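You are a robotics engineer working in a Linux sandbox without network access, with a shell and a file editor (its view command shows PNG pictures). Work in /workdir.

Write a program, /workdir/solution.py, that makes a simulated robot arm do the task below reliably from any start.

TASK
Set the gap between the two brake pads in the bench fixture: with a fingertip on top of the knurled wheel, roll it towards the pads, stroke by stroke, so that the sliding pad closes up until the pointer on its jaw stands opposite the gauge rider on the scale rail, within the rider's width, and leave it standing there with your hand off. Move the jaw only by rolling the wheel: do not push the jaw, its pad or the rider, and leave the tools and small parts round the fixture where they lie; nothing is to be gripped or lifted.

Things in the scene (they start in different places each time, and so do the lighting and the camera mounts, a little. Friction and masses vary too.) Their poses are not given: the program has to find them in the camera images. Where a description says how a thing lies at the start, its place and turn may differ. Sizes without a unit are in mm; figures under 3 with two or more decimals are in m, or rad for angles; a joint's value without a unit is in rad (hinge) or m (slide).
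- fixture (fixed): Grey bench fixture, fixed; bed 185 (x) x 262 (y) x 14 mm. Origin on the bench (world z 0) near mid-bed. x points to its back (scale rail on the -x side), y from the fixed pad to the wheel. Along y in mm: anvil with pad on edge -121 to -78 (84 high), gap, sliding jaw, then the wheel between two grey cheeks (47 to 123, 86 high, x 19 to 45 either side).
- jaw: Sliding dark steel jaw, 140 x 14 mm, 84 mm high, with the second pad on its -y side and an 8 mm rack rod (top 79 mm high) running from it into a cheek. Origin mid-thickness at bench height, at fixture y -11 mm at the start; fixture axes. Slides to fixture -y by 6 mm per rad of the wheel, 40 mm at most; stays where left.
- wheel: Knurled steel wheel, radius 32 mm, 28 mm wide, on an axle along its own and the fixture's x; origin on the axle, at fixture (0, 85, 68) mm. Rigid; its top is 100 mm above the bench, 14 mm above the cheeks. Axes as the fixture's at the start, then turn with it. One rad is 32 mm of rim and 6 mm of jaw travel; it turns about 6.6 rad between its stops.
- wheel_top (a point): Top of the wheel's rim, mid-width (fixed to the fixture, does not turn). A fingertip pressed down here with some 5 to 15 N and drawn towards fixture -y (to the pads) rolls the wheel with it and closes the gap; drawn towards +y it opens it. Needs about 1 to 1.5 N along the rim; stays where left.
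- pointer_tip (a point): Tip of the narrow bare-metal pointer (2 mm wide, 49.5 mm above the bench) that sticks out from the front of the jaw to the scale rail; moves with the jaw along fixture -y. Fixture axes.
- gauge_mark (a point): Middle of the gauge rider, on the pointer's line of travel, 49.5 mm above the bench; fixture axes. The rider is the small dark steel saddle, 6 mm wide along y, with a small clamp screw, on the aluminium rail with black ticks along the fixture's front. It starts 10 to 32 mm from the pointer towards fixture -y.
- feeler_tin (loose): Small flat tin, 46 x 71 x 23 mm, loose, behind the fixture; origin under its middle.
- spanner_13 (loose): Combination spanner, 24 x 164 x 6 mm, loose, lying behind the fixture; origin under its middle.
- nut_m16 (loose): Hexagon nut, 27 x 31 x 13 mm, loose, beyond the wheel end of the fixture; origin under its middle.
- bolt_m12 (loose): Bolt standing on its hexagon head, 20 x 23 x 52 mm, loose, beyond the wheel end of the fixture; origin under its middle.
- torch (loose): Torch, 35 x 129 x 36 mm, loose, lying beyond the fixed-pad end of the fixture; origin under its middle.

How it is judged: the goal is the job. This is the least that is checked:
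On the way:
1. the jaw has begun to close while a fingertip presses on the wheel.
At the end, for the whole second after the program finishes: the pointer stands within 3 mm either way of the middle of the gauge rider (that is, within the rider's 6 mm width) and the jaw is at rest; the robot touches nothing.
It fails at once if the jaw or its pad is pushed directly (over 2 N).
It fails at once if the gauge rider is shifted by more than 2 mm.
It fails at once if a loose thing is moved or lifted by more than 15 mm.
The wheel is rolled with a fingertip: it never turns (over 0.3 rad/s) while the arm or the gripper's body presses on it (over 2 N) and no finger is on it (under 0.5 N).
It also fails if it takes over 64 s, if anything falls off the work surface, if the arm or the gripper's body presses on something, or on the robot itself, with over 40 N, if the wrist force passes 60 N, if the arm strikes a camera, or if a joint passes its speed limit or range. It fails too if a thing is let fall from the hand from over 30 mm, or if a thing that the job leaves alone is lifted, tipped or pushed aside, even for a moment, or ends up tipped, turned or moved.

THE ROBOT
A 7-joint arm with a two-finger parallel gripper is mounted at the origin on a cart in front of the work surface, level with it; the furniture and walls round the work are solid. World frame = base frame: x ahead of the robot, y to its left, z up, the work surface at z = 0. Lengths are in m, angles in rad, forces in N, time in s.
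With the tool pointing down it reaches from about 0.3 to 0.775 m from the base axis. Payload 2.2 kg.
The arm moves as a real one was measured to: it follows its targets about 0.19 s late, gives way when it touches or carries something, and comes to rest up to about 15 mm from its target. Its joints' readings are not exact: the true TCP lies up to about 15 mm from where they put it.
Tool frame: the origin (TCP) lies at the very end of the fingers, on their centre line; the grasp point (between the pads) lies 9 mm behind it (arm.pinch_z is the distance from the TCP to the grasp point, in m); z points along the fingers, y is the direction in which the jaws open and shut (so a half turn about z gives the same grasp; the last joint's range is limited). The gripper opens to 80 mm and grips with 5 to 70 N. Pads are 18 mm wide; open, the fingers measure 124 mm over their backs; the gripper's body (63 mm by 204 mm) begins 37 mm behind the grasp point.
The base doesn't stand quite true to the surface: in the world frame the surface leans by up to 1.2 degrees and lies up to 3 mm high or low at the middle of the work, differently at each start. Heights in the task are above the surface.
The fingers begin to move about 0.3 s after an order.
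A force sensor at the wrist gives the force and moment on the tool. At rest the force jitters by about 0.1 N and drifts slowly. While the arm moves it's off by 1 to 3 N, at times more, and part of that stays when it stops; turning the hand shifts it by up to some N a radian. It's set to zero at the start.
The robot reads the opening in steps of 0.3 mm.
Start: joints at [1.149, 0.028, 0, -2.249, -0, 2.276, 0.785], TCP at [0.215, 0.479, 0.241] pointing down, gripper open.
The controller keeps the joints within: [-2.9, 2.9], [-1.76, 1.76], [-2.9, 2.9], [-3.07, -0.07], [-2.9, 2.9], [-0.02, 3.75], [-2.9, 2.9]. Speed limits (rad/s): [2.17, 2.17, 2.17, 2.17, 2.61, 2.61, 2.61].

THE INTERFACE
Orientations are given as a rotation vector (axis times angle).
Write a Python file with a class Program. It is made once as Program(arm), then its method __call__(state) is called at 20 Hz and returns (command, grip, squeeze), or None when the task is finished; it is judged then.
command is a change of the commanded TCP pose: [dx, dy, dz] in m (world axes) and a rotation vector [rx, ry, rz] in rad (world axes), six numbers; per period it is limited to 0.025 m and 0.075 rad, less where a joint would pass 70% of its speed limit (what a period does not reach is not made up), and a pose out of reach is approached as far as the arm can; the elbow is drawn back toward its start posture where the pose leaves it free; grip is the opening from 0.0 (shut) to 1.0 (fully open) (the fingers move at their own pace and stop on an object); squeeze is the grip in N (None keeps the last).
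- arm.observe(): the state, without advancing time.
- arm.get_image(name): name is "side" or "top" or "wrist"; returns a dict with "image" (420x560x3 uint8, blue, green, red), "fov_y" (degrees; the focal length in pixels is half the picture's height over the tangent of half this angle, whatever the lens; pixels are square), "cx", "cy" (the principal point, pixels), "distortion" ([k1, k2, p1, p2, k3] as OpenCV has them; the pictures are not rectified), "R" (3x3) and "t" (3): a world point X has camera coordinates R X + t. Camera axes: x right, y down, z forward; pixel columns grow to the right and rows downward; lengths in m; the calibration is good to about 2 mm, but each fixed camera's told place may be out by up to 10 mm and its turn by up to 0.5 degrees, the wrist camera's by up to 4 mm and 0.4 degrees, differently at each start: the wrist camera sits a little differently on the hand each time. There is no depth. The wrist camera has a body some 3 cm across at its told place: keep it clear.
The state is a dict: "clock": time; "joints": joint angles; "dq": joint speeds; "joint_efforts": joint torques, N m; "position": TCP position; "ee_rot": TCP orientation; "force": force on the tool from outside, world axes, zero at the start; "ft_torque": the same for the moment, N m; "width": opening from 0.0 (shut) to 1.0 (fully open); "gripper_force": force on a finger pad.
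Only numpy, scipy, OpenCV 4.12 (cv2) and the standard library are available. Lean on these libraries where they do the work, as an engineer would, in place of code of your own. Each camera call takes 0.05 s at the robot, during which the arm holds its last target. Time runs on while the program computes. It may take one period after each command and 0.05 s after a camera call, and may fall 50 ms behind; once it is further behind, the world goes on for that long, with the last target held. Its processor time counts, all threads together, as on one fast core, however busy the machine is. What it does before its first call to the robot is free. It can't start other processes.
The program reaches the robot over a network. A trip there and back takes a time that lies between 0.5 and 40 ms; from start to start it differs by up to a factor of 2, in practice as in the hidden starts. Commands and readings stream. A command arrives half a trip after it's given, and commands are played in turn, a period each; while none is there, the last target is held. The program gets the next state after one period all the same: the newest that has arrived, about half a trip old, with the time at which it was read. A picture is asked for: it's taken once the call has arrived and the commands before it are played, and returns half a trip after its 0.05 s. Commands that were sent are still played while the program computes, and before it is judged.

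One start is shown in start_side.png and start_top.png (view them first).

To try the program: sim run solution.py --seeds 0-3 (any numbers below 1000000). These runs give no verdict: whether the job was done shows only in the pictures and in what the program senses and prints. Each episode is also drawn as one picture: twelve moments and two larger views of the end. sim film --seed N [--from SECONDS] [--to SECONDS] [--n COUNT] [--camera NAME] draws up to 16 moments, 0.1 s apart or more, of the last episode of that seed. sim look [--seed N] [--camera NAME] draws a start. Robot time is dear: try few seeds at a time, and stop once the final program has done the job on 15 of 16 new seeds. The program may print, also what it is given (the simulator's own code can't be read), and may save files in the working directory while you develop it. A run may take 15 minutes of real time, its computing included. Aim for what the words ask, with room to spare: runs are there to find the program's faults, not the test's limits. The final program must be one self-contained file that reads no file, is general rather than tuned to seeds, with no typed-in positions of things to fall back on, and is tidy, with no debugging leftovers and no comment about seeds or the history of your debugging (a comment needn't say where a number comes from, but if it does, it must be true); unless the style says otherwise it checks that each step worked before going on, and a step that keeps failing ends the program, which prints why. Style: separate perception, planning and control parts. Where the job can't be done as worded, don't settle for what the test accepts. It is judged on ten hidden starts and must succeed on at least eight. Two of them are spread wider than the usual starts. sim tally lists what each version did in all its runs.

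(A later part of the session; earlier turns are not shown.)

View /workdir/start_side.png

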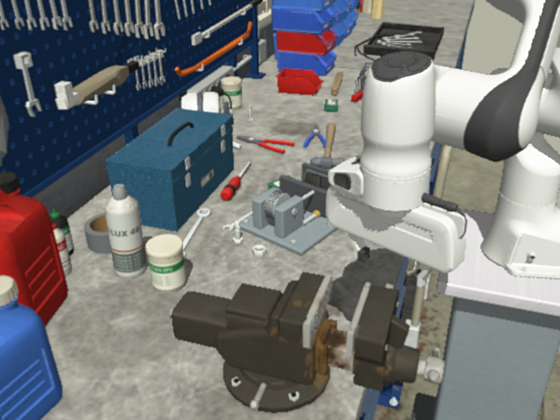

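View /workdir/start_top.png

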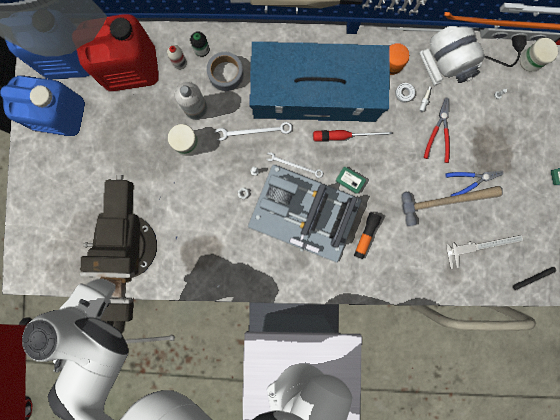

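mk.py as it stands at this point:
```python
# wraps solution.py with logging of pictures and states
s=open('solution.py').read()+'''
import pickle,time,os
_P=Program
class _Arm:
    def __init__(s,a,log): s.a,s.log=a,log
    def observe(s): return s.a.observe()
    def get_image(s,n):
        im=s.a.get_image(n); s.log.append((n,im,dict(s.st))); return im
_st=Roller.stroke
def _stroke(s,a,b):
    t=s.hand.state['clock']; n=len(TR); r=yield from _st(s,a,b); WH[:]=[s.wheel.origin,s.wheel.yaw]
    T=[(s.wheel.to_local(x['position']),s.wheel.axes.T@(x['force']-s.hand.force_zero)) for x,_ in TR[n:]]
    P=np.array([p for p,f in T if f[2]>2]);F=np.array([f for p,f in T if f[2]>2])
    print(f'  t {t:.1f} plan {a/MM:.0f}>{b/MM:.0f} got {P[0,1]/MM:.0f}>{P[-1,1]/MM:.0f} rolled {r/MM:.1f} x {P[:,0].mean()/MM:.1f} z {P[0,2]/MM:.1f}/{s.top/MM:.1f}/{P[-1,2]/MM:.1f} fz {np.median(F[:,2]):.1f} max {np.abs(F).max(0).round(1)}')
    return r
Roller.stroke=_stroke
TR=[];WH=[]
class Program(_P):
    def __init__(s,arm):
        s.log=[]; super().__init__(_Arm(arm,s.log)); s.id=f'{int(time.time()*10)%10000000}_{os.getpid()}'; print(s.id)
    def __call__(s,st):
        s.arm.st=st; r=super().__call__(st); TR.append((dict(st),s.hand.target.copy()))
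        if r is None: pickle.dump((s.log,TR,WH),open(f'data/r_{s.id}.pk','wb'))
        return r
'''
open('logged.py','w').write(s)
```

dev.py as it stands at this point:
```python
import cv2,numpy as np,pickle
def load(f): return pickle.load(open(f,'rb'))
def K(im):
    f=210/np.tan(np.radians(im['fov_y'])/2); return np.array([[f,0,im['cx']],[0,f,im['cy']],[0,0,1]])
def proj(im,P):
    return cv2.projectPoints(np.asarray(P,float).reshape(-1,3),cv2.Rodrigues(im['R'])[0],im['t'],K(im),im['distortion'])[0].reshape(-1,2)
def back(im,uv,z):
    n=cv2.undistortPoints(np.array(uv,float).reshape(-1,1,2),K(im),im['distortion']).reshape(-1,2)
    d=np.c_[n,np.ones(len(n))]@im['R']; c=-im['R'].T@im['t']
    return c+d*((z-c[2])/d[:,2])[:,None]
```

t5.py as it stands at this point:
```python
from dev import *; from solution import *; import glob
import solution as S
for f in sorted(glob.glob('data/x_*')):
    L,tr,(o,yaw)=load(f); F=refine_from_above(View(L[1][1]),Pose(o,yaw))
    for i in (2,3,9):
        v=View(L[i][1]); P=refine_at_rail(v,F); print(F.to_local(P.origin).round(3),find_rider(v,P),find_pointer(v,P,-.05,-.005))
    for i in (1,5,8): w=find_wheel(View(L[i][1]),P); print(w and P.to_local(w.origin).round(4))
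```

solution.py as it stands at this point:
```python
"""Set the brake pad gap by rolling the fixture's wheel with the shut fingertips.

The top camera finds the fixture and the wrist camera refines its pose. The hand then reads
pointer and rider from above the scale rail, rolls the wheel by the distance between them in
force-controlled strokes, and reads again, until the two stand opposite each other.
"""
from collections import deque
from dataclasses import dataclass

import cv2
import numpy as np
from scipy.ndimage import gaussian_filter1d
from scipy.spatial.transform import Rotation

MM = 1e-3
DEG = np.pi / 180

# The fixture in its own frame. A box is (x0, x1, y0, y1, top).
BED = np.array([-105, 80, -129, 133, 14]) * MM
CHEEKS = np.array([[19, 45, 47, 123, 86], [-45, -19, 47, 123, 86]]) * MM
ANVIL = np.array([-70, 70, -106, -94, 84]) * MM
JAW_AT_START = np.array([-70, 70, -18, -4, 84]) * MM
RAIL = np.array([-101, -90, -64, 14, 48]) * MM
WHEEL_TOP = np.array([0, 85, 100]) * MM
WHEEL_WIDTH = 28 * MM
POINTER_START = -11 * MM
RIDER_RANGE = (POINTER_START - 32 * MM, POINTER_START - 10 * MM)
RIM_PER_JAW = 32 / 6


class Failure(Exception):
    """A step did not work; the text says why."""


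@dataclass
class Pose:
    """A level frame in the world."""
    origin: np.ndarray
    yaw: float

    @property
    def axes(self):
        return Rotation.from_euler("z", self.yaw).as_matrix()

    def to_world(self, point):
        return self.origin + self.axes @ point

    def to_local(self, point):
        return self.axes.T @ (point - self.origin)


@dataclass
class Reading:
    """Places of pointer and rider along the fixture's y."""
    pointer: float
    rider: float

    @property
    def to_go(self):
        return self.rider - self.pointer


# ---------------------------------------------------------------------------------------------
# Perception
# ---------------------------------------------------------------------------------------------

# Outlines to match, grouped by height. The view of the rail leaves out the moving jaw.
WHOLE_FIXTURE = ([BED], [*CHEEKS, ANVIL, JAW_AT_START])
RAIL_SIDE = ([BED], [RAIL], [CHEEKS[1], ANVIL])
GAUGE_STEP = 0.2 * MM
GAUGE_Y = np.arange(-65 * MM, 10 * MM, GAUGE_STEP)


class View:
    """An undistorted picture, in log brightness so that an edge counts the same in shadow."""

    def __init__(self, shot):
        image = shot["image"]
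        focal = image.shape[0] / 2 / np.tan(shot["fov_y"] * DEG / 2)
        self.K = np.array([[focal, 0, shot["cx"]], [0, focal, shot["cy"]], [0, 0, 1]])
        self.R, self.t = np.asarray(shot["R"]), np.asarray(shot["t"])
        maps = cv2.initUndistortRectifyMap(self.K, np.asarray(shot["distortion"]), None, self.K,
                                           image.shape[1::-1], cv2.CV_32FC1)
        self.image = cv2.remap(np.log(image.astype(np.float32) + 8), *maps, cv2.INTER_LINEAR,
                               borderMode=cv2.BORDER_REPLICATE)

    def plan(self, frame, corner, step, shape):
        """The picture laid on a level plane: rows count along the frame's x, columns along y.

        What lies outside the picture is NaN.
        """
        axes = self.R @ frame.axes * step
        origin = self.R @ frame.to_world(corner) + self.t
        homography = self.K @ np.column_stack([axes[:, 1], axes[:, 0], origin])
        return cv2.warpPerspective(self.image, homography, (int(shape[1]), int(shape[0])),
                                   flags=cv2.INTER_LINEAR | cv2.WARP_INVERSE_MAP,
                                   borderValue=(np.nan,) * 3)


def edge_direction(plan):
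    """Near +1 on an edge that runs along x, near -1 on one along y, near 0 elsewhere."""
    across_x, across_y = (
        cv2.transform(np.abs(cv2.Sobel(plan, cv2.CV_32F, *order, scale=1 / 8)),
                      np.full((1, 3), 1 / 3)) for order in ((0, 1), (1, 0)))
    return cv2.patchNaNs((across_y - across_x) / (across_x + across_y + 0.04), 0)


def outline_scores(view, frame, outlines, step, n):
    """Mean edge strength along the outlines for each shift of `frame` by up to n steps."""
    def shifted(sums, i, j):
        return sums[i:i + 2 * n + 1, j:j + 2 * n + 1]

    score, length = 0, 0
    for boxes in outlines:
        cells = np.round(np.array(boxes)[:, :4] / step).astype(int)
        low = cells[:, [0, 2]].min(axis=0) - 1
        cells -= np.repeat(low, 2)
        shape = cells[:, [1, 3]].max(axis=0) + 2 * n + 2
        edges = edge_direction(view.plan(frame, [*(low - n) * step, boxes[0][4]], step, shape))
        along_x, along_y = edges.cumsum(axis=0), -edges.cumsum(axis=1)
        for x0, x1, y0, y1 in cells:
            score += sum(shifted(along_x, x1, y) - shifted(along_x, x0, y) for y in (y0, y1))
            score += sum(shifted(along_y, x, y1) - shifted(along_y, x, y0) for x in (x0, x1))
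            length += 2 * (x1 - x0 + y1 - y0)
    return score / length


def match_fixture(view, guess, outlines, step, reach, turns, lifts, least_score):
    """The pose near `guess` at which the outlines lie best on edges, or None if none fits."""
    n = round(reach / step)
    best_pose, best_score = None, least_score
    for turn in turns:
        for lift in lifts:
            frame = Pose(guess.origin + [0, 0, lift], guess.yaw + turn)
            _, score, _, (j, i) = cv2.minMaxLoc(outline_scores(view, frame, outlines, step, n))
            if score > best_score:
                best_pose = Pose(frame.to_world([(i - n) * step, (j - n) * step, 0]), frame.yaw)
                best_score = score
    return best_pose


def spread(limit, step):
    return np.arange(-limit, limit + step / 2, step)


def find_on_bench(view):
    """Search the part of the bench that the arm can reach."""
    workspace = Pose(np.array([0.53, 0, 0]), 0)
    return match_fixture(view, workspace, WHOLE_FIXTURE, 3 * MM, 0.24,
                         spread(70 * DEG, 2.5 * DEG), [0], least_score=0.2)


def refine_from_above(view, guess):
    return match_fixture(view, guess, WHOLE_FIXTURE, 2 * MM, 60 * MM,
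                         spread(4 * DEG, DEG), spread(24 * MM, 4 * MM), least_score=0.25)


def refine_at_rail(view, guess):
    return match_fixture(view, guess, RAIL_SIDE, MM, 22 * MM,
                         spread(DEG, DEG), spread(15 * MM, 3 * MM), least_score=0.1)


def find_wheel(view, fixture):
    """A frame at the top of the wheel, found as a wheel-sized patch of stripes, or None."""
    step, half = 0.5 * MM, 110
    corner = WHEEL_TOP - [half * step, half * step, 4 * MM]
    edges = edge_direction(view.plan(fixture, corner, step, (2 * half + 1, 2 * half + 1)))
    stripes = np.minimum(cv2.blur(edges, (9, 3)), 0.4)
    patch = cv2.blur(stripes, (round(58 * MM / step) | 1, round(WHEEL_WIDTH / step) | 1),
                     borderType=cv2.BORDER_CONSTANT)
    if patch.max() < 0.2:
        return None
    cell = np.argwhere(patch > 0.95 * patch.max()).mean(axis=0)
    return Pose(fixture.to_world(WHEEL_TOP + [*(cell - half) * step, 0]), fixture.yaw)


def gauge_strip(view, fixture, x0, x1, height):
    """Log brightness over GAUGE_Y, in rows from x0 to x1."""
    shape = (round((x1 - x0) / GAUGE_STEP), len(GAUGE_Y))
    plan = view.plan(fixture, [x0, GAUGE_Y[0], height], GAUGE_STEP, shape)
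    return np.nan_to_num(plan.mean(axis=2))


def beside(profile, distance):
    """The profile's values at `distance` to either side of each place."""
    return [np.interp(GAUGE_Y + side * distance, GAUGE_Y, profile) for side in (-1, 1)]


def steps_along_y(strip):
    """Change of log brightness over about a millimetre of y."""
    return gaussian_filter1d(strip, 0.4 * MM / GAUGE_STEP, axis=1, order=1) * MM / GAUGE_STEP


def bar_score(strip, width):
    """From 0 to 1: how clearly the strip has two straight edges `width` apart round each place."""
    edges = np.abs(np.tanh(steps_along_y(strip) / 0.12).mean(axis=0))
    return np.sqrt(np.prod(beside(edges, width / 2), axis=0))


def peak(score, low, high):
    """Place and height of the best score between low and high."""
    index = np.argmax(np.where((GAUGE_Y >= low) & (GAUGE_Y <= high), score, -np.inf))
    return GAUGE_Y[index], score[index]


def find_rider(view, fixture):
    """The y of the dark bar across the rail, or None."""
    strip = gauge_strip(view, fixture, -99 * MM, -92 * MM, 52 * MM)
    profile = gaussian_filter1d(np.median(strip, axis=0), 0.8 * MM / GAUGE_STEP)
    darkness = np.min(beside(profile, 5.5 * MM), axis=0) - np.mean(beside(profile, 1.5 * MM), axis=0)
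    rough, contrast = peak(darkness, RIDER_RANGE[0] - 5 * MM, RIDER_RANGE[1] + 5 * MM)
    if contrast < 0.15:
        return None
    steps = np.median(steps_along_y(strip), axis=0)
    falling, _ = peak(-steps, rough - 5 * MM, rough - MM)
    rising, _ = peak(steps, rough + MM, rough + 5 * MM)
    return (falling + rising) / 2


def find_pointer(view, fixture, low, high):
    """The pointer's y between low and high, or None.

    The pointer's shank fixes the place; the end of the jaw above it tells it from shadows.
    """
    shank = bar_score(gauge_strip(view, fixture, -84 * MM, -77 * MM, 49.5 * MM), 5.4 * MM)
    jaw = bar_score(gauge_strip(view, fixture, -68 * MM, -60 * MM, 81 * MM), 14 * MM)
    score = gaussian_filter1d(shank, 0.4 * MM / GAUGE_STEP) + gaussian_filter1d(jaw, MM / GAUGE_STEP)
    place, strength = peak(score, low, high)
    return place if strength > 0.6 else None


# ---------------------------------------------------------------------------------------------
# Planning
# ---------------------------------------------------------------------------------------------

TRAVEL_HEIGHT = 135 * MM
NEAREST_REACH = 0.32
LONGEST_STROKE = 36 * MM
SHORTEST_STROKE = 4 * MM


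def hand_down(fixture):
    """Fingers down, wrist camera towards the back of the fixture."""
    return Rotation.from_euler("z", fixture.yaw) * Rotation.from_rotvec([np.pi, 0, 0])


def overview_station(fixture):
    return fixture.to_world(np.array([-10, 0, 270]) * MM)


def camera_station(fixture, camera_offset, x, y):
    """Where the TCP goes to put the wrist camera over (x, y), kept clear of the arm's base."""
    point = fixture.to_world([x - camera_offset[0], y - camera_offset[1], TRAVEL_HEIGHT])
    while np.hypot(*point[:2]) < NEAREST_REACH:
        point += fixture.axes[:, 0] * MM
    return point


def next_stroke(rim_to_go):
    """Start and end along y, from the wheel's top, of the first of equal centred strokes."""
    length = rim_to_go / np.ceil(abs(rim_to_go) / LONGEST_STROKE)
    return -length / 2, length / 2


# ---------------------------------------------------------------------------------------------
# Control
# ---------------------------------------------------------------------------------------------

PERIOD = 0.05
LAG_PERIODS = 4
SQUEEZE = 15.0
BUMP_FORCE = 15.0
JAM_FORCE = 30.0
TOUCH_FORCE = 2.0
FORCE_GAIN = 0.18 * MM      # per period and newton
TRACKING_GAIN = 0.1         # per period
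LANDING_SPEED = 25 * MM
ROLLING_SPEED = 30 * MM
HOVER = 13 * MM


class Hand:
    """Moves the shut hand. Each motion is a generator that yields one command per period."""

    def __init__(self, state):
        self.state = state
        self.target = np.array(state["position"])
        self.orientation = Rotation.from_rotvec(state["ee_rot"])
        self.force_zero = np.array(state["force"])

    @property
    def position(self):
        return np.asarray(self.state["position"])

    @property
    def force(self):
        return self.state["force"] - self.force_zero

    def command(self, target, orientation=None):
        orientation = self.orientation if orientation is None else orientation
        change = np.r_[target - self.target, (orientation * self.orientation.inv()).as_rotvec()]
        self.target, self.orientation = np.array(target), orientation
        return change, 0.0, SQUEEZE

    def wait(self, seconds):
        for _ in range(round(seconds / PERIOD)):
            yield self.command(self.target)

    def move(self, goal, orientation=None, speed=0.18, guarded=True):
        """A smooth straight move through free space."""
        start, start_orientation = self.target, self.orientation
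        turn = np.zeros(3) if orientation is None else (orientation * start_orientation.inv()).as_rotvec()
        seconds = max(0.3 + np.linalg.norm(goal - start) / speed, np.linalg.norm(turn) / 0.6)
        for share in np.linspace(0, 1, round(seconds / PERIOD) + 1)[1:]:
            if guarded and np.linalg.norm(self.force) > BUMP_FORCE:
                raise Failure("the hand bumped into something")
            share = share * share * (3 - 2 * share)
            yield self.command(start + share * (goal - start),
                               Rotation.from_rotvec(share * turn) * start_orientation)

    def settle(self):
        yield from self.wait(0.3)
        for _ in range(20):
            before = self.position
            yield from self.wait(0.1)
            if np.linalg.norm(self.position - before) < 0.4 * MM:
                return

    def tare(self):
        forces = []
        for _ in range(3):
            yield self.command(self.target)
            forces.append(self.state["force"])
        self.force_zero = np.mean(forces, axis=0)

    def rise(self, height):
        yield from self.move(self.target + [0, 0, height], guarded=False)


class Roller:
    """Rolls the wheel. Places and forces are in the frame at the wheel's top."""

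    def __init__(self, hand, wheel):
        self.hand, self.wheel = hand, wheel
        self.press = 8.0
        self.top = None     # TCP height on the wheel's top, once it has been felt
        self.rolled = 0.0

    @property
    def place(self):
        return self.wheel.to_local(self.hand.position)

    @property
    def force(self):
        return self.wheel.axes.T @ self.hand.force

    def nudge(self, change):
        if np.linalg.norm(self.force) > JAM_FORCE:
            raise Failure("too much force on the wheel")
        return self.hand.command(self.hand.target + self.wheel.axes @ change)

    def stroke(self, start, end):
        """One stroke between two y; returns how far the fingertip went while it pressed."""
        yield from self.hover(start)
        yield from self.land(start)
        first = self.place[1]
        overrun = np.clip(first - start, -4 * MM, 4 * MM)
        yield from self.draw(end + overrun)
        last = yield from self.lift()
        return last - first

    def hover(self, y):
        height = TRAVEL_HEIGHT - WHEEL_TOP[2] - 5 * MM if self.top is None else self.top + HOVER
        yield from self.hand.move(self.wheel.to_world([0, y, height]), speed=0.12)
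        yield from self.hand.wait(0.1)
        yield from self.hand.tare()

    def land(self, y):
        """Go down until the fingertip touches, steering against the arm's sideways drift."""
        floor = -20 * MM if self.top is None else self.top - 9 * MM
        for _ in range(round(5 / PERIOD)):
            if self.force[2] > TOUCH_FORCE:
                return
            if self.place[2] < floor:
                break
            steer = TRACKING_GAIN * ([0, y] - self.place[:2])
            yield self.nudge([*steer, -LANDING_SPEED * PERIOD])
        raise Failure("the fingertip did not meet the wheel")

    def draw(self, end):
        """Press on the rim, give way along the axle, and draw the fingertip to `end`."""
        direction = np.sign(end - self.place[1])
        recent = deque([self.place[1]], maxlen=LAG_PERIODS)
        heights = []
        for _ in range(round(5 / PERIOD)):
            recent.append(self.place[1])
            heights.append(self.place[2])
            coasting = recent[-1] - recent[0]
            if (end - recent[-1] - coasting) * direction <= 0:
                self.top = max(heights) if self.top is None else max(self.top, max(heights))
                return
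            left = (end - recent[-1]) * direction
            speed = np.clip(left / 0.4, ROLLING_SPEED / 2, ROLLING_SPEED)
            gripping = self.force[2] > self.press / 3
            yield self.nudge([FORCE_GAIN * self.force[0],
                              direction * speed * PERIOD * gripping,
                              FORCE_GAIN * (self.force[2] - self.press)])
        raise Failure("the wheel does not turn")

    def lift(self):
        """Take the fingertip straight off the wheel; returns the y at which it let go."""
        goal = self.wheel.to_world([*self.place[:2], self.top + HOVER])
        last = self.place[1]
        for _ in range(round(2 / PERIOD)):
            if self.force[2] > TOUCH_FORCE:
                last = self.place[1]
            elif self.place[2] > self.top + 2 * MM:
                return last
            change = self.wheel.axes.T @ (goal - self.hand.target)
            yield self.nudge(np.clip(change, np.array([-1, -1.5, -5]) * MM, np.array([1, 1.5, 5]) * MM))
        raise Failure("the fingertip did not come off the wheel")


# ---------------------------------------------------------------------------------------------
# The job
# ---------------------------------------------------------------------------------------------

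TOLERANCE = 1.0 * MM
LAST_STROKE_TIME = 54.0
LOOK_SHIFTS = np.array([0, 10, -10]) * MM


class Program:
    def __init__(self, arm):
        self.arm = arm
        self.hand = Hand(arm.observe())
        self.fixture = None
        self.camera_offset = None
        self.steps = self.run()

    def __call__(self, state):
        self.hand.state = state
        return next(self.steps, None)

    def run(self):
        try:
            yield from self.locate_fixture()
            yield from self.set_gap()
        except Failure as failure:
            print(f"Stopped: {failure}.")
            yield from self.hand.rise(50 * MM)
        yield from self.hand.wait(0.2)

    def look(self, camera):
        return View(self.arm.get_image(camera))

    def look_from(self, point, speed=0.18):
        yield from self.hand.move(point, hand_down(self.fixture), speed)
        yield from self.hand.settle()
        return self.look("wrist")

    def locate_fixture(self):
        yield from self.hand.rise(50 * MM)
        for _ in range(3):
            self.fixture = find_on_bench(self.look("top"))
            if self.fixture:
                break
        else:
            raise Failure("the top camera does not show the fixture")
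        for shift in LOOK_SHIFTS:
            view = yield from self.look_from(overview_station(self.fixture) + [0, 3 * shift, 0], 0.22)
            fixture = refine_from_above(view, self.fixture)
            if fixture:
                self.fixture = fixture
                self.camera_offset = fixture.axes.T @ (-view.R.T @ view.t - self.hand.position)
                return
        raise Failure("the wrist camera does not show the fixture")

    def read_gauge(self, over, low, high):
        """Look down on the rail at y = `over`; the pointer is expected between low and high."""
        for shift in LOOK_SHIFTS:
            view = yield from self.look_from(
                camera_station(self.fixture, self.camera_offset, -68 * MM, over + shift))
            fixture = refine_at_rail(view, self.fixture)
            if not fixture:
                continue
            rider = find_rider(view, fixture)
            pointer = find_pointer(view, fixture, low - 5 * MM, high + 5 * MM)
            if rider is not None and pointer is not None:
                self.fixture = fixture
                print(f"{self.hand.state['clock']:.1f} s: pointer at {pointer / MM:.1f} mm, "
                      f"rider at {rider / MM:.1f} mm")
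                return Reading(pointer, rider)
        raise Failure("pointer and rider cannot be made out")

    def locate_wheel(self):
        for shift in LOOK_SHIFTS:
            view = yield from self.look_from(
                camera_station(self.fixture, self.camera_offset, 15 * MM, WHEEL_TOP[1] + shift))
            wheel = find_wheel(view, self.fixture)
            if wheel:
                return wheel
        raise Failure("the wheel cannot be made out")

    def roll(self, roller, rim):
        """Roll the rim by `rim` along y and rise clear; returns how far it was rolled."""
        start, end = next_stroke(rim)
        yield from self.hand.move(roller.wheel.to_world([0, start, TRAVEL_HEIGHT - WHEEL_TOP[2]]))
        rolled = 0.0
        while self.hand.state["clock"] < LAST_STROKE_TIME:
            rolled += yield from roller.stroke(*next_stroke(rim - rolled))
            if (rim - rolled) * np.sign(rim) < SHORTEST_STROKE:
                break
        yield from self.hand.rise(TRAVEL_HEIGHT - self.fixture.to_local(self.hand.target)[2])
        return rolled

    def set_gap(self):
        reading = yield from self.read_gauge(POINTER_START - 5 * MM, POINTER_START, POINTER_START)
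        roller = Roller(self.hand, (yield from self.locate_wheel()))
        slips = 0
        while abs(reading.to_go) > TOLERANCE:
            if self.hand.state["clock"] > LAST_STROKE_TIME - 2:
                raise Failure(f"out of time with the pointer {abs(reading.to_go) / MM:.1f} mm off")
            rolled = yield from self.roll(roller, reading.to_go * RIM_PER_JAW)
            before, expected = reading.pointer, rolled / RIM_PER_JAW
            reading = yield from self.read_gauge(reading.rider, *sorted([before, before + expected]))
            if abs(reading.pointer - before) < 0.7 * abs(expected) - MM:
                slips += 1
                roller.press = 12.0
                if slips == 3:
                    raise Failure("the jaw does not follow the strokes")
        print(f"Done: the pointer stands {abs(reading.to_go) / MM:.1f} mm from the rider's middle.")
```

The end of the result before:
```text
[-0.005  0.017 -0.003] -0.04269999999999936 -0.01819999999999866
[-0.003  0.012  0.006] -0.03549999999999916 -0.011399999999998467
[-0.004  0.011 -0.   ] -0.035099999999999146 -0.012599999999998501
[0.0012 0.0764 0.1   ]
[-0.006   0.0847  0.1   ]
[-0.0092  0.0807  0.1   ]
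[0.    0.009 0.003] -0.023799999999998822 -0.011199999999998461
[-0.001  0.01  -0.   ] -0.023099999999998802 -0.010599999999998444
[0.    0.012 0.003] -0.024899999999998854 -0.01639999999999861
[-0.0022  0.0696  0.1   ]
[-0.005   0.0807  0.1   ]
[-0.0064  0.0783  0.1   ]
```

```bash
cd /workdir; python3 - <<'E'
s=open('solution.py').read()
def R(a,b):
    global s
    assert a in s,a
    s=s.replace(a,b)
R('''RIDER_RANGE = (POINTER_START - 32 * MM, POINTER_START - 10 * MM)''','''RIDER_FROM_POINTER = np.array([-32, -10]) * MM     # at the start''')
R('''rough, contrast = peak(darkness, RIDER_RANGE[0] - 5 * MM, RIDER_RANGE[1] + 5 * MM)''','''rough, contrast = peak(darkness, *(POINTER_START + RIDER_FROM_POINTER + [-10 * MM, 10 * MM]))''')
R('''    def read_gauge(self, over, low, high):
        """Look down on the rail at y = `over`; the pointer is expected between low and high."""''','''    def read_gauge(self, over, expected):
        """Look down on the rail at y = `over`; `expected` holds the bounds of the way to go."""''')
R('''            rider = find_rider(view, fixture)
            pointer = find_pointer(view, fixture, low - 5 * MM, high + 5 * MM)
            if rider is not None and pointer is not None:
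''','''            rider = find_rider(view, fixture)
            if rider is None:
                continue
            pointer = find_pointer(view, fixture, rider - max(expected) - 4 * MM,
                                   rider - min(expected) + 4 * MM)
            if pointer is not None:
''')
R('POINTER_START - 5 * MM, POINTER_START, POINTER_START)','POINTER_START - 5 * MM, RIDER_FROM_POINTER)')
R('''reading.pointer, rolled / RIM_PER_JAW
            reading = yield from self.read_gauge(reading.rider, *sorted([before, before + expected]))
            if abs(reading.pointer - before)''','''reading.to_go, rolled / RIM_PER_JAW
            reading = yield from self.read_gauge(reading.rider, [before, before - expected])
            if abs(reading.to_go - before)''')
R('''        self.rolled = 0.0
''','')
open('solution.py','w').write(s)
E
python3 mk.py; sim run logged.py --seeds 0-2
```

```text
seed 0: ran (32.16 s, 0.61 s of it while the program computed)
  peaks (forces smoothed over 0.04 s; joint_speed as a share of its limit): {'wrist_N': 13.1, 'joint_speed': 0.31}
  printed:
    2191260_1351
    6.4 s: pointer at -10.8 mm, rider at -38.6 mm
      t 8.9 plan 15>-15 got 15>-15 rolled -29.9 x 0.1 z -2.4/-2.2/-2.2 fz 8.1 max [ 5.1  2.5 13.9]
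      t 13.1 plan 15>-15 got 13>-18 rolled -30.6 x -1.3 z -2.2/-1.9/-2.5 fz 8.1 max [ 4.   2.  11.3]
      t 16.8 plan 15>-15 got 13>-17 rolled -30.2 x -1.3 z -1.9/-1.9/-2.4 fz 7.8 max [ 3.4  1.7 10.9]
      t 20.6 plan 14>-14 got 13>-17 rolled -30.0 x -1.2 z -2.0/-1.9/-2.4 fz 7.6 max [ 3.3  1.7 11.2]
      t 24.4 plan 14>-14 got 12>-16 rolled -28.2 x -1.2 z -1.9/-1.9/-2.4 fz 7.6 max [ 3.4  1.8 11.3]
    30.4 s: pointer at -39.4 mm, rider at -40.0 mm
    Done: the pointer stands 0.6 mm from the rider's middle.
seed 1: ran (22.97 s, 0.54 s of it while the program computed)
  peaks (forces smoothed over 0.04 s; joint_speed as a share of its limit): {'wrist_N': 13.94, 'joint_speed': 0.23}
  printed:
    2191260_1347
    5.9 s: pointer at -11.0 mm, rider at -27.9 mm
      t 8.4 plan 15>-15 got 15>-15 rolled -29.8 x 0.0 z 2.4/2.6/2.7 fz 7.7 max [ 5.5  2.9 10.1]
      t 12.2 plan 15>-15 got 14>-16 rolled -30.0 x -1.9 z 2.6/2.6/2.7 fz 6.7 max [ 5.4  2.1 13.2]
      t 15.6 plan 15>-15 got 14>-16 rolled -30.1 x -3.4 z 2.5/2.6/2.7 fz 7.0 max [ 5.7  2.2 13.1]
    21.2 s: pointer at -28.8 mm, rider at -28.7 mm
    Done: the pointer stands 0.1 mm from the rider's middle.
seed 2: ran (34.5 s, 0.66 s of it while the program computed)
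  peaks (forces smoothed over 0.04 s; joint_speed as a share of its limit): {'wrist_N': 12.6, 'joint_speed': 0.32}
  printed:
    2191260_1349
    6.3 s: pointer at -12.0 mm, rider at -36.5 mm
      t 8.8 plan 16>-16 got 16>-16 rolled -32.4 x -0.2 z 3.6/4.0/3.9 fz 7.7 max [ 4.6  2.3 14.3]
      t 12.8 plan 16>-16 got 14>-19 rolled -33.2 x -1.1 z 4.0/4.3/3.8 fz 7.4 max [ 5.7  2.5 17.5]
      t 16.6 plan 16>-16 got 14>-19 rolled -33.3 x -1.0 z 4.0/4.3/3.7 fz 7.7 max [ 4.8  2.1 13.8]
      t 20.4 plan 16>-16 got 14>-19 rolled -33.1 x -1.0 z 4.0/4.4/3.8 fz 8.0 max [ 3.6  1.9 11.3]
    26.4 s: pointer at -36.4 mm, rider at -35.4 mm
      t 28.0 plan -3>3 got -3>4 rolled 6.8 x -0.4 z 4.2/4.4/4.2 fz 5.1 max [4.2 1.6 6.3]
    32.8 s: pointer at -33.8 mm, rider at -34.1 mm
    Done: the pointer stands 0.3 mm from the rider's middle.
seed 0 drawn, picture: /workdir/pics/film_7_0.png
seed 1 drawn, picture: /workdir/pics/film_7_1.png
seed 2 drawn, picture: /workdir/pics/film_7_2.png
3 run
```

```bash
cd /workdir; cat > t6.py <<'E'
from dev import *; from solution import *; import glob,sys
import solution as S
tiles=[];wt=[]
def tile(p): return ((np.nan_to_num(p[::-1,::-1])-3.2)/2.4*255).clip(0,255).astype('u1').copy()
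for f in sorted(glob.glob('data/r_*'))[int(sys.argv[1]):int(sys.argv[2])]:
    L,tr,wh=load(f); F=find_on_bench(View(L[0][1])); T=F; F=refine_from_above(View(L[1][1]),F)
    sc=lambda v,P,o,st: outline_scores(v,P,o,st,1).max().round(2)
    print(f,F.origin.round(3),round(F.yaw/DEG),'top err',F.to_local(T.origin).round(3),sc(View(L[0][1]),T,WHOLE_FIXTURE,.003),sc(View(L[1][1]),F,WHOLE_FIXTURE,.002))
    for k,im,st in L[2:]:
        v=View(im)
        if F.to_local(st['position'])[1]>.05:
            w=find_wheel(v,F); print('   wheel',F.to_local(w.origin).round(4))
            t=tile(v.plan(w,[-.05,-.05,-.004],.0005,(200,200))); cv2.rectangle(t,(36,72),(164,128),(0,255,255)); wt.append(t); continue
        P=refine_at_rail(v,F); r=find_rider(v,P); p=find_pointer(v,P,r-.006,r+.036)
        sh=bar_score(gauge_strip(v,P,-84*MM,-77*MM,.0495),5.4*MM); jw=bar_score(gauge_strip(v,P,-68*MM,-60*MM,.081),14*MM)
        a=peak(sh,p-.002,p+.002);b=peak(jw,p-.002,p+.002)
        print('   ',F.to_local(P.origin).round(3),round((P.yaw-F.yaw)/DEG),sc(v,P,RAIL_SIDE,.001),'cam',P.to_local(-v.R.T@v.t).round(3),f'r {r/MM:.1f} p {p/MM:.1f} shank {a[0]/MM:.1f} {a[1]:.2f} jaw {b[0]/MM:.1f} {b[1]:.2f}'); F=P
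        t=tile(v.plan(P,[-.115,-.07,.0495],.0003,(200,300)))
        c=lambda y:int(round(299-(y+.07)/.0003)); row=lambda x:int(199-(x+.115)/.0003)
        t[row(-.077):row(-.084),c(p)]=(0,0,255); t[row(-.092):row(-.099),c(r)]=(0,255,0); tiles.append(t)
while len(tiles)%6: tiles.append(tiles[0]*0)
while len(wt)%9: wt.append(wt[0]*0)
cv2.imwrite('m.png',np.vstack([np.hstack(tiles[i:i+6]) for i in range(0,len(tiles),6)]+[np.hstack(wt[i:i+9]) for i in range(0,len(wt),9)]))
E
python3 t6.py 0 99
```

View /workdir/m.png

View /workdir/pics/film_7_0.png

```text
data/r_2191260_1347.pk [0.492 0.066 0.004] 16 top err [-0.01   0.032 -0.004] 0.32 0.51
    [ 0.     0.009 -0.003] 0 0.21 cam [-0.065 -0.025  0.227] r -27.9 p -11.0 shank -11.0 0.99 jaw -10.2 0.78
   wheel [0.0009 0.0851 0.1   ]
    [ 0.     0.001 -0.   ] 0 0.22 cam [-0.064 -0.03   0.224] r -28.7 p -28.8 shank -29.0 0.98 jaw -28.2 0.86
data/r_2191260_1349.pk [0.509 0.043 0.   ] -19 top err [0.002 0.018 0.   ] 0.37 0.48
    [-0.001  0.01  -0.   ] 0 0.2 cam [-0.062 -0.025  0.222] r -36.5 p -12.0 shank -12.2 0.99 jaw -12.0 1.00
   wheel [-0.0021  0.0842  0.1   ]
    [-0.002 -0.001 -0.006] 0 0.18 cam [-0.063 -0.034  0.229] r -35.4 p -36.4 shank -36.6 0.99 jaw -36.0 0.97
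    [-0.    -0.001 -0.   ] 0 0.19 cam [-0.065 -0.033  0.223] r -34.1 p -33.8 shank -34.0 1.00 jaw -33.6 0.98
data/r_2191260_1351.pk [0.497 0.028 0.   ] -22 top err [0.002 0.014 0.   ] 0.35 0.39
    [-0.     0.008  0.009] 0 0.17 cam [-0.063 -0.023  0.213] r -38.6 p -10.8 shank -10.6 1.00 jaw -10.6 0.98
   wheel [-0.0002  0.0843  0.1   ]
    [-0.001  0.    -0.006] 0 0.16 cam [-0.064 -0.037  0.229] r -40.0 p -39.4 shank -39.4 1.00 jaw -38.8 0.95
```

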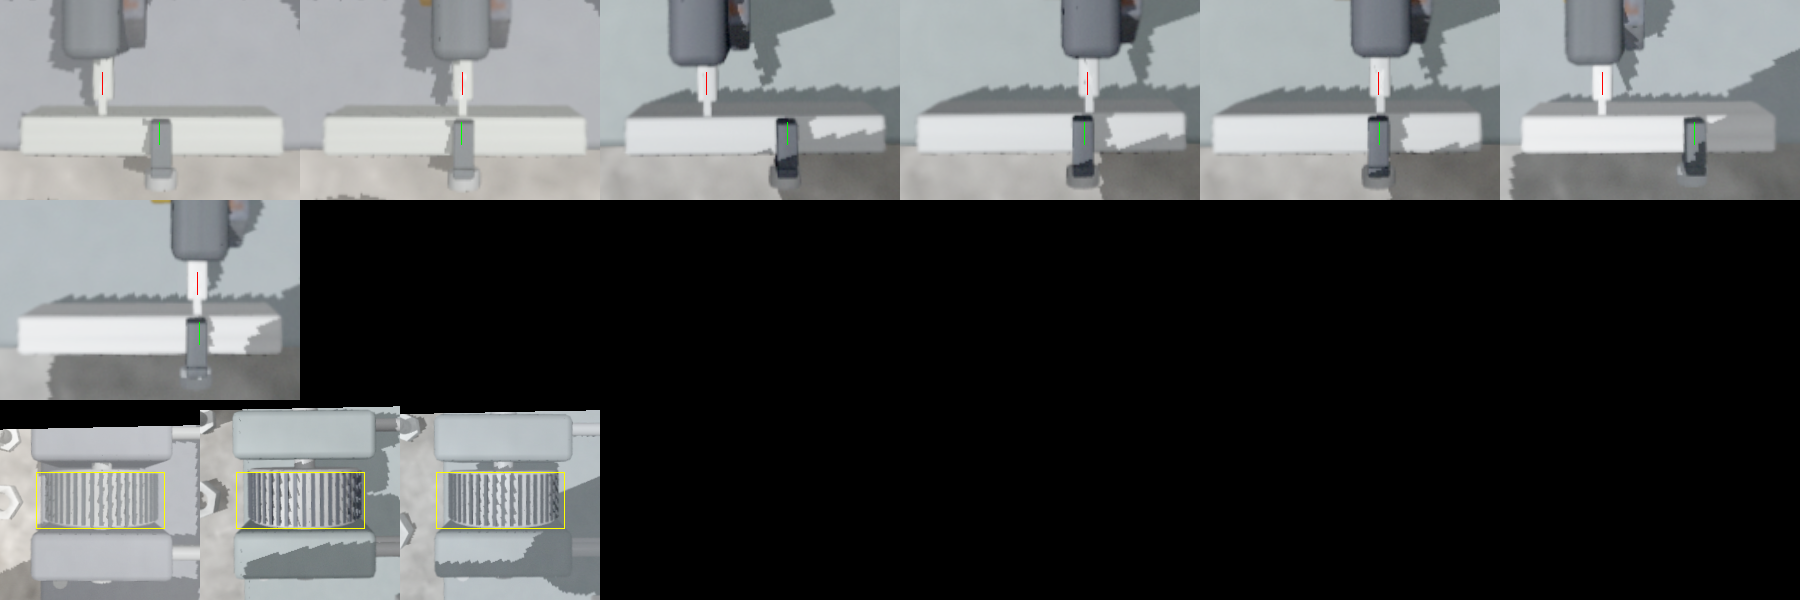

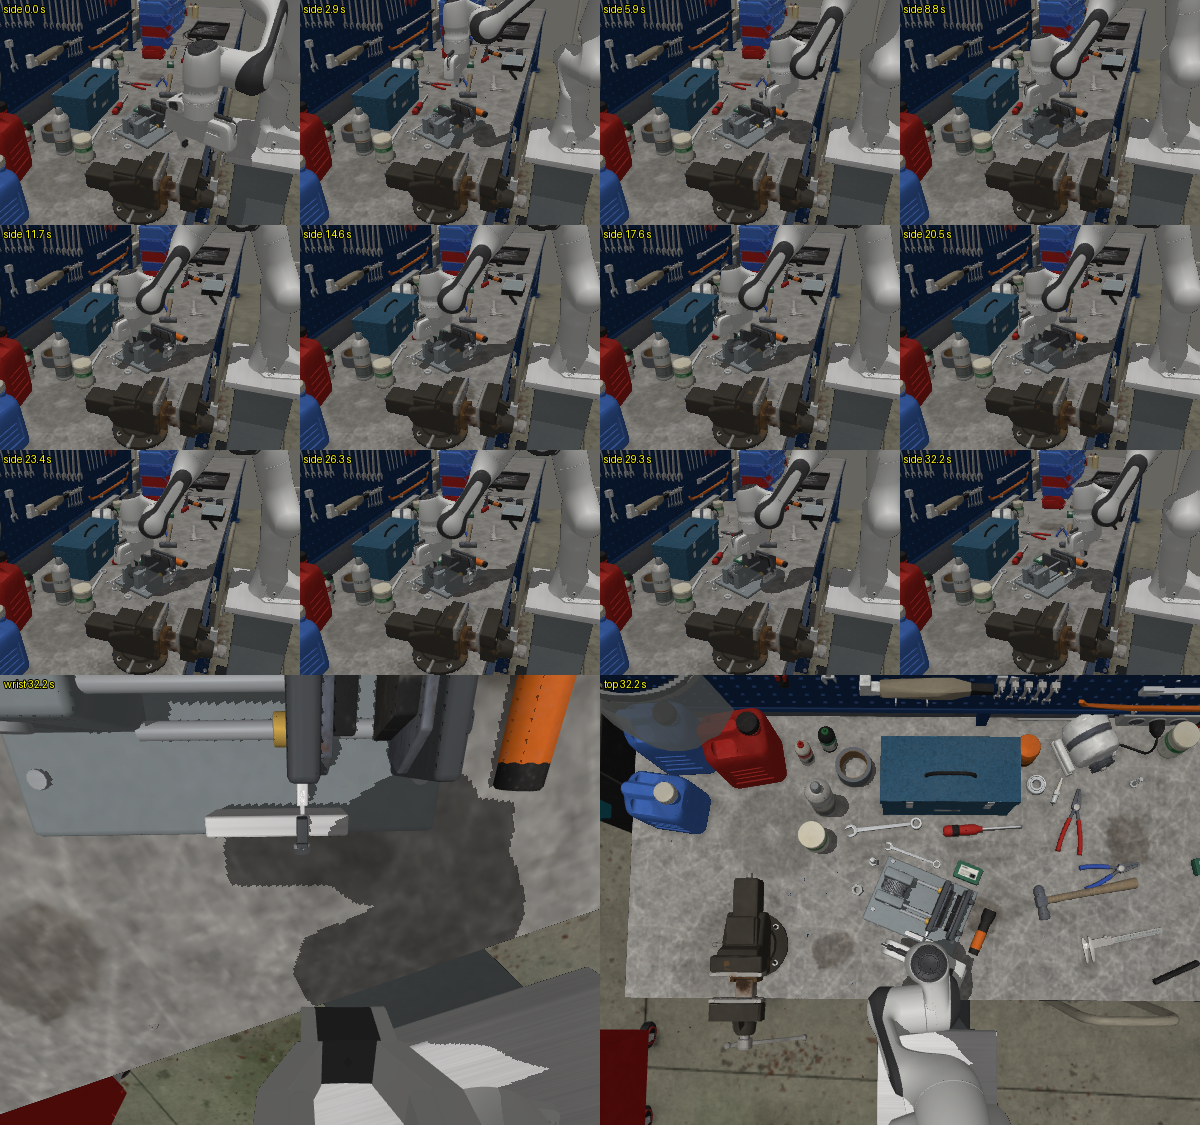

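```bash
cd /workdir; python3 - <<'E'
s=open('solution.py').read()
def R(a,b):
    global s
    assert a in s,a
    s=s.replace(a,b)
i=s.index('def find_rider');j=s.index('def find_pointer')
s=s[:i]+'''def find_rider(view, fixture):
    """The y of the dark bar that lies across the rail and overhangs its front, or None."""
    on_rail = gauge_strip(view, fixture, -99 * MM, -91 * MM, 54 * MM)
    overhang = gauge_strip(view, fixture, -106 * MM, -101 * MM, 54 * MM)
    profile = smooth(np.median(on_rail, axis=0), 0.8 * MM)
    darkness = np.min(beside(profile, 5 * MM), axis=0) - np.mean(beside(profile, 1.5 * MM), axis=0)
    edges = bar_score(on_rail, RIDER_WIDTH) + bar_score(overhang, RIDER_WIDTH)
    score = np.tanh(darkness / 0.3) + smooth(edges, 0.4 * MM)
    place, strength = peak(score, *(POINTER_START + RIDER_FROM_POINTER + [-10 * MM, 10 * MM]))
    return place if strength > 1.5 else None


'''+s[j:]
i=s.index('def steps_along_y');j=s.index('def peak')
s=s[:i]+'''def smooth(values, sigma, order=0):
    return gaussian_filter1d(values, sigma / GAUGE_STEP, order=order)


def bar_score(strip, width):
    """From 0 to 1: how clearly the strip has two straight edges `width` apart round each place."""
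    change_per_mm = smooth(strip, 0.4 * MM, order=1) * MM / GAUGE_STEP
    edges = np.abs(np.tanh(change_per_mm / 0.12).mean(axis=0))
    return np.sqrt(np.prod(beside(edges, width / 2), axis=0))


'''+s[j:]
R('gaussian_filter1d(shank, 0.4 * MM / GAUGE_STEP) + gaussian_filter1d(jaw, MM / GAUGE_STEP)','smooth(shank, 0.4 * MM) + smooth(jaw, MM)')
R('POINTER_START = ','RIDER_WIDTH = 6 * MM\nPOINTER_START = ')
R('self.camera_offset, 15 * MM','self.camera_offset, 20 * MM')
R('LAST_STROKE_TIME = 54.0','LAST_STROKE_TIME = 52.0')
R('''            heights.append(self.place[2])
            coasting = recent[-1] - recent[0]
            if (end - recent[-1] - coasting) * direction <= 0:
                self.top = max(heights) if self.top is None else max(self.top, max(heights))
                return
            left = (end - recent[-1]) * direction
            speed = np.clip(left / 0.4, ROLLING_SPEED / 2, ROLLING_SPEED)
            gripping = self.force[2] > self.press / 3
            yield self.nudge([FORCE_GAIN * self.force[0],
                              direction * speed * PERIOD * gripping,
''','''            pressing = self.force[2] > self.press / 2
            if pressing:
                heights.append(self.place[2])
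            left = (end - recent[-1]) * direction
            coasting = (recent[-1] - recent[0]) * direction
            if heights and left <= coasting:
                self.top = np.percentile(heights, 75)
                return
            speed = np.clip(left / 0.4, ROLLING_SPEED / 2, ROLLING_SPEED) if pressing else 0
            yield self.nudge([FORCE_GAIN * self.force[0],
                              direction * speed * PERIOD,
''')
R('''            if self.force[2] > TOUCH_FORCE:
                last = self.place[1]
            elif self.place[2] > self.top + 2 * MM:
                return last
            change = self.wheel.axes.T @ (goal - self.hand.target)
            yield self.nudge(np.clip(change, np.array([-1, -1.5, -5]) * MM, np.array([1, 1.5, 5]) * MM))
''','''            if self.place[2] > self.top + 2.5 * MM:
                return last
            if self.force[2] > TOUCH_FORCE:
                last = self.place[1]
            change = self.wheel.axes.T @ (goal - self.hand.target)
            yield self.nudge(np.clip(change, -LIFT_STEP, LIFT_STEP))
''')
R('HOVER = 13 * MM\n','LIFT_STEP = np.array([1, 1.5, 5]) * MM\nHOVER = 13 * MM\n')
R('''        first = self.place[1]
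        overrun = np.clip(first - start, -4 * MM, 4 * MM)
        yield from self.draw(end + overrun)''','''        first = self.place[1]
        yield from self.draw(end + np.clip(first - start, -4 * MM, 4 * MM))''')
open('solution.py','w').write(s)
E
python3 mk.py; python3 t5.py; python3 t6.py 0 99
for s in $(seq 20 39); do sim look --seed $s --camera top; done > looks.txt
cat > t7.py <<'E'
from dev import *; from solution import *
im=dict(load('data/e_18454222.pk')[0][1]); T=[]
for l in open('looks.txt'):
    im['image']=cv2.imread(l.split()[-1]); v=View(im); P=find_on_bench(v); other=0
    for a in spread(70*DEG,2.5*DEG):
        f=Pose(np.array([.53,0,0]),a); s=outline_scores(v,f,WHOLE_FIXTURE,.003,80); c=(f.to_local(P.origin)[:2]/.003+80)
        i,j=np.indices(s.shape)
        if abs(a-P.yaw)<.11: s[np.hypot(i-c[0],j-c[1])<8]=0
        other=max(other,s.max())
    print(P.origin.round(3),round(P.yaw/DEG),outline_scores(v,P,WHOLE_FIXTURE,.003,1).max().round(2),round(other,2))
E
python3 t7.py
```

```text
[-0.005  0.017 -0.003] -0.042399999999999355 -0.01819999999999866
[-0.003  0.012  0.006] -0.035799999999999166 -0.011399999999998467
[-0.004  0.011 -0.   ] -0.035399999999999154 -0.012599999999998501
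[0.0012 0.0764 0.1   ]
[-0.006   0.0847  0.1   ]
[-0.0092  0.0807  0.1   ]
[0.    0.009 0.003] -0.023599999999998816 -0.011199999999998461
[-0.001  0.01  -0.   ] -0.0229999999999988 -0.010599999999998444
[0.    0.012 0.003] -0.02479999999999885 -0.01639999999999861
[-0.0022  0.0696  0.1   ]
[-0.005   0.0807  0.1   ]
[-0.0064  0.0783  0.1   ]
data/r_2191260_1347.pk [0.492 0.066 0.004] 16 top err [-0.01   0.032 -0.004] 0.32 0.51
    [ 0.     0.009 -0.003] 0 0.21 cam [-0.065 -0.025  0.227] r -28.4 p -11.0 shank -11.0 0.99 jaw -10.2 0.78
   wheel [0.0009 0.0851 0.1   ]
    [ 0.     0.001 -0.   ] 0 0.22 cam [-0.064 -0.03   0.224] r -29.2 p -28.8 shank -29.0 0.98 jaw -28.2 0.86
data/r_2191260_1349.pk [0.509 0.043 0.   ] -19 top err [0.002 0.018 0.   ] 0.37 0.48
    [-0.001  0.01  -0.   ] 0 0.2 cam [-0.062 -0.025  0.222] r -36.0 p -12.0 shank -12.2 0.99 jaw -12.0 1.00
   wheel [-0.0021  0.0842  0.1   ]
    [-0.002 -0.001 -0.006] 0 0.18 cam [-0.063 -0.034  0.229] r -35.2 p -36.4 shank -36.6 0.99 jaw -36.0 0.97
    [-0.    -0.001 -0.   ] 0 0.19 cam [-0.065 -0.033  0.223] r -34.0 p -33.8 shank -34.0 1.00 jaw -33.6 0.98
data/r_2191260_1351.pk [0.497 0.028 0.   ] -22 top err [0.002 0.014 0.   ] 0.35 0.39
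    [-0.     0.008  0.009] 0 0.17 cam [-0.063 -0.023  0.213] r -38.2 p -10.8 shank -10.6 1.00 jaw -10.6 0.98
   wheel [-0.0002  0.0843  0.1   ]
    [-0.001  0.    -0.006] 0 0.16 cam [-0.064 -0.037  0.229] r -39.4 p -39.4 shank -39.4 1.00 jaw -38.8 0.95
[0.489 0.089 0.   ] -3 0.35 0.22
[0.468 0.039 0.   ] -23 0.3 0.21
[ 0.438 -0.025  0.   ] 2 0.31 0.22
[0.485 0.035 0.   ] -20 0.28 0.23
[0.48 0.08 0.  ] -5 0.4 0.26
[0.468 0.004 0.   ] 10 0.28 0.21
[ 0.476 -0.032  0.   ] 5 0.35 0.23
[0.489 0.104 0.   ] -13 0.28 0.2
[0.476 0.136 0.   ] -23 0.38 0.24
[0.437 0.051 0.   ] -13 0.34 0.22
[0.494 0.117 0.   ] 0 0.33 0.21
[0.443 0.104 0.   ] -5 0.35 0.22
[0.438 0.169 0.   ] -10 0.33 0.24
[0.432 0.056 0.   ] -13 0.33 0.23
[0.46  0.108 0.   ] 5 0.3 0.23
[0.479 0.098 0.   ] 15 0.32 0.2
[0.469 0.087 0.   ] -8 0.34 0.21
[0.467 0.003 0.   ] 2 0.35 0.23
[ 0.443 -0.001  0.   ] 2 0.38 0.24
[0.477 0.131 0.   ] -10 0.35 0.2
```

```bash
cd /workdir; cat > t7.py <<'E'
from dev import *; from solution import *
im=dict(load('data/e_18454222.pk')[0][1])
for name,O in (('base',WHOLE_FIXTURE),('rail',(*WHOLE_FIXTURE,[RAIL]))):
  res=[]
  for l in open('looks.txt'):
    im['image']=cv2.imread(l.split()[-1]); v=View(im); P=find_on_bench(v); other=0;own=0
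    for a in spread(70*DEG,2.5*DEG):
        f=Pose(np.array([.53,0,0]),a); s=outline_scores(v,f,O,.003,80); c=(f.to_local(P.origin)[:2]/.003+80)
        i,j=np.indices(s.shape); own=max(own,s.max())
        if abs(a-P.yaw)<.07: s[np.hypot(i-c[0],j-c[1])<8]=0
        if s.max()>other: other=s.max(); w=((np.array(np.unravel_index(s.argmax(),s.shape))-c)*3).round(),round((a-P.yaw)/DEG)
    res.append(other/own); print(name,round(own,2),round(other,2),w)
  print(np.max(res),np.mean(res))
E
python3 t7.py
```

```text
base 0.35 0.27 (array([ 4., -4.]), 5)
base 0.3 0.23 (array([-1., -3.]), 5)
base 0.31 0.26 (array([ 1., -7.]), -5)
base 0.28 0.23 (array([1., 2.]), -5)
base 0.4 0.32 (array([-4., -2.]), 5)
base 0.28 0.25 (array([ 7., -5.]), 5)
base 0.35 0.27 (array([-6.,  2.]), -5)
base 0.28 0.22 (array([1., 7.]), 5)
base 0.38 0.29 (array([-1., -2.]), 5)
base 0.34 0.25 (array([ 2., -6.]), -5)
base 0.33 0.24 (array([-2., -2.]), -5)
base 0.35 0.26 (array([-7., -0.]), -5)
base 0.33 0.24 (array([ -0., -69.]), 0)
base 0.33 0.25 (array([2., 1.]), -5)
base 0.3 0.26 (array([ 1., -0.]), -5)
base 0.32 0.23 (array([ 3., -0.]), -5)
base 0.34 0.26 (array([ 1., -2.]), -5)
base 0.35 0.27 (array([-1.,  4.]), 5)
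base 0.38 0.31 (array([-0.,  2.]), -5)
base 0.35 0.23 (array([ 4., -3.]), 5)
0.8914172481914795 0.7761464449901597
rail 0.34 0.27 (array([ 4., -4.]), 5)
rail 0.31 0.24 (array([-1.,  6.]), 5)
rail 0.31 0.26 (array([ 1., -7.]), -5)
rail 0.27 0.23 (array([  2., -47.]), 2)
rail 0.41 0.33 (array([-4., -2.]), 5)
rail 0.29 0.24 (array([-2., -5.]), 5)
rail 0.35 0.27 (array([-6., -1.]), -5)
rail 0.3 0.23 (array([-2.,  7.]), 5)
rail 0.39 0.3 (array([-4.,  1.]), 5)
rail 0.34 0.25 (array([ 2., -6.]), -5)
rail 0.34 0.24 (array([-2., -2.]), -5)
rail 0.35 0.26 (array([-10.,  -0.]), -5)
rail 0.32 0.24 (array([ 1., -1.]), -5)
rail 0.33 0.24 (array([-4.,  1.]), -5)
rail 0.3 0.25 (array([ 1., -0.]), -5)
rail 0.31 0.24 (array([ 3., -9.]), -5)
rail 0.35 0.25 (array([ 1., -2.]), -5)
rail 0.37 0.28 (array([-1.,  4.]), 5)
rail 0.38 0.3 (array([-0.,  2.]), -5)
rail 0.34 0.23 (array([ 4., -3.]), 5)
0.8495840837254823 0.767341011678884
```

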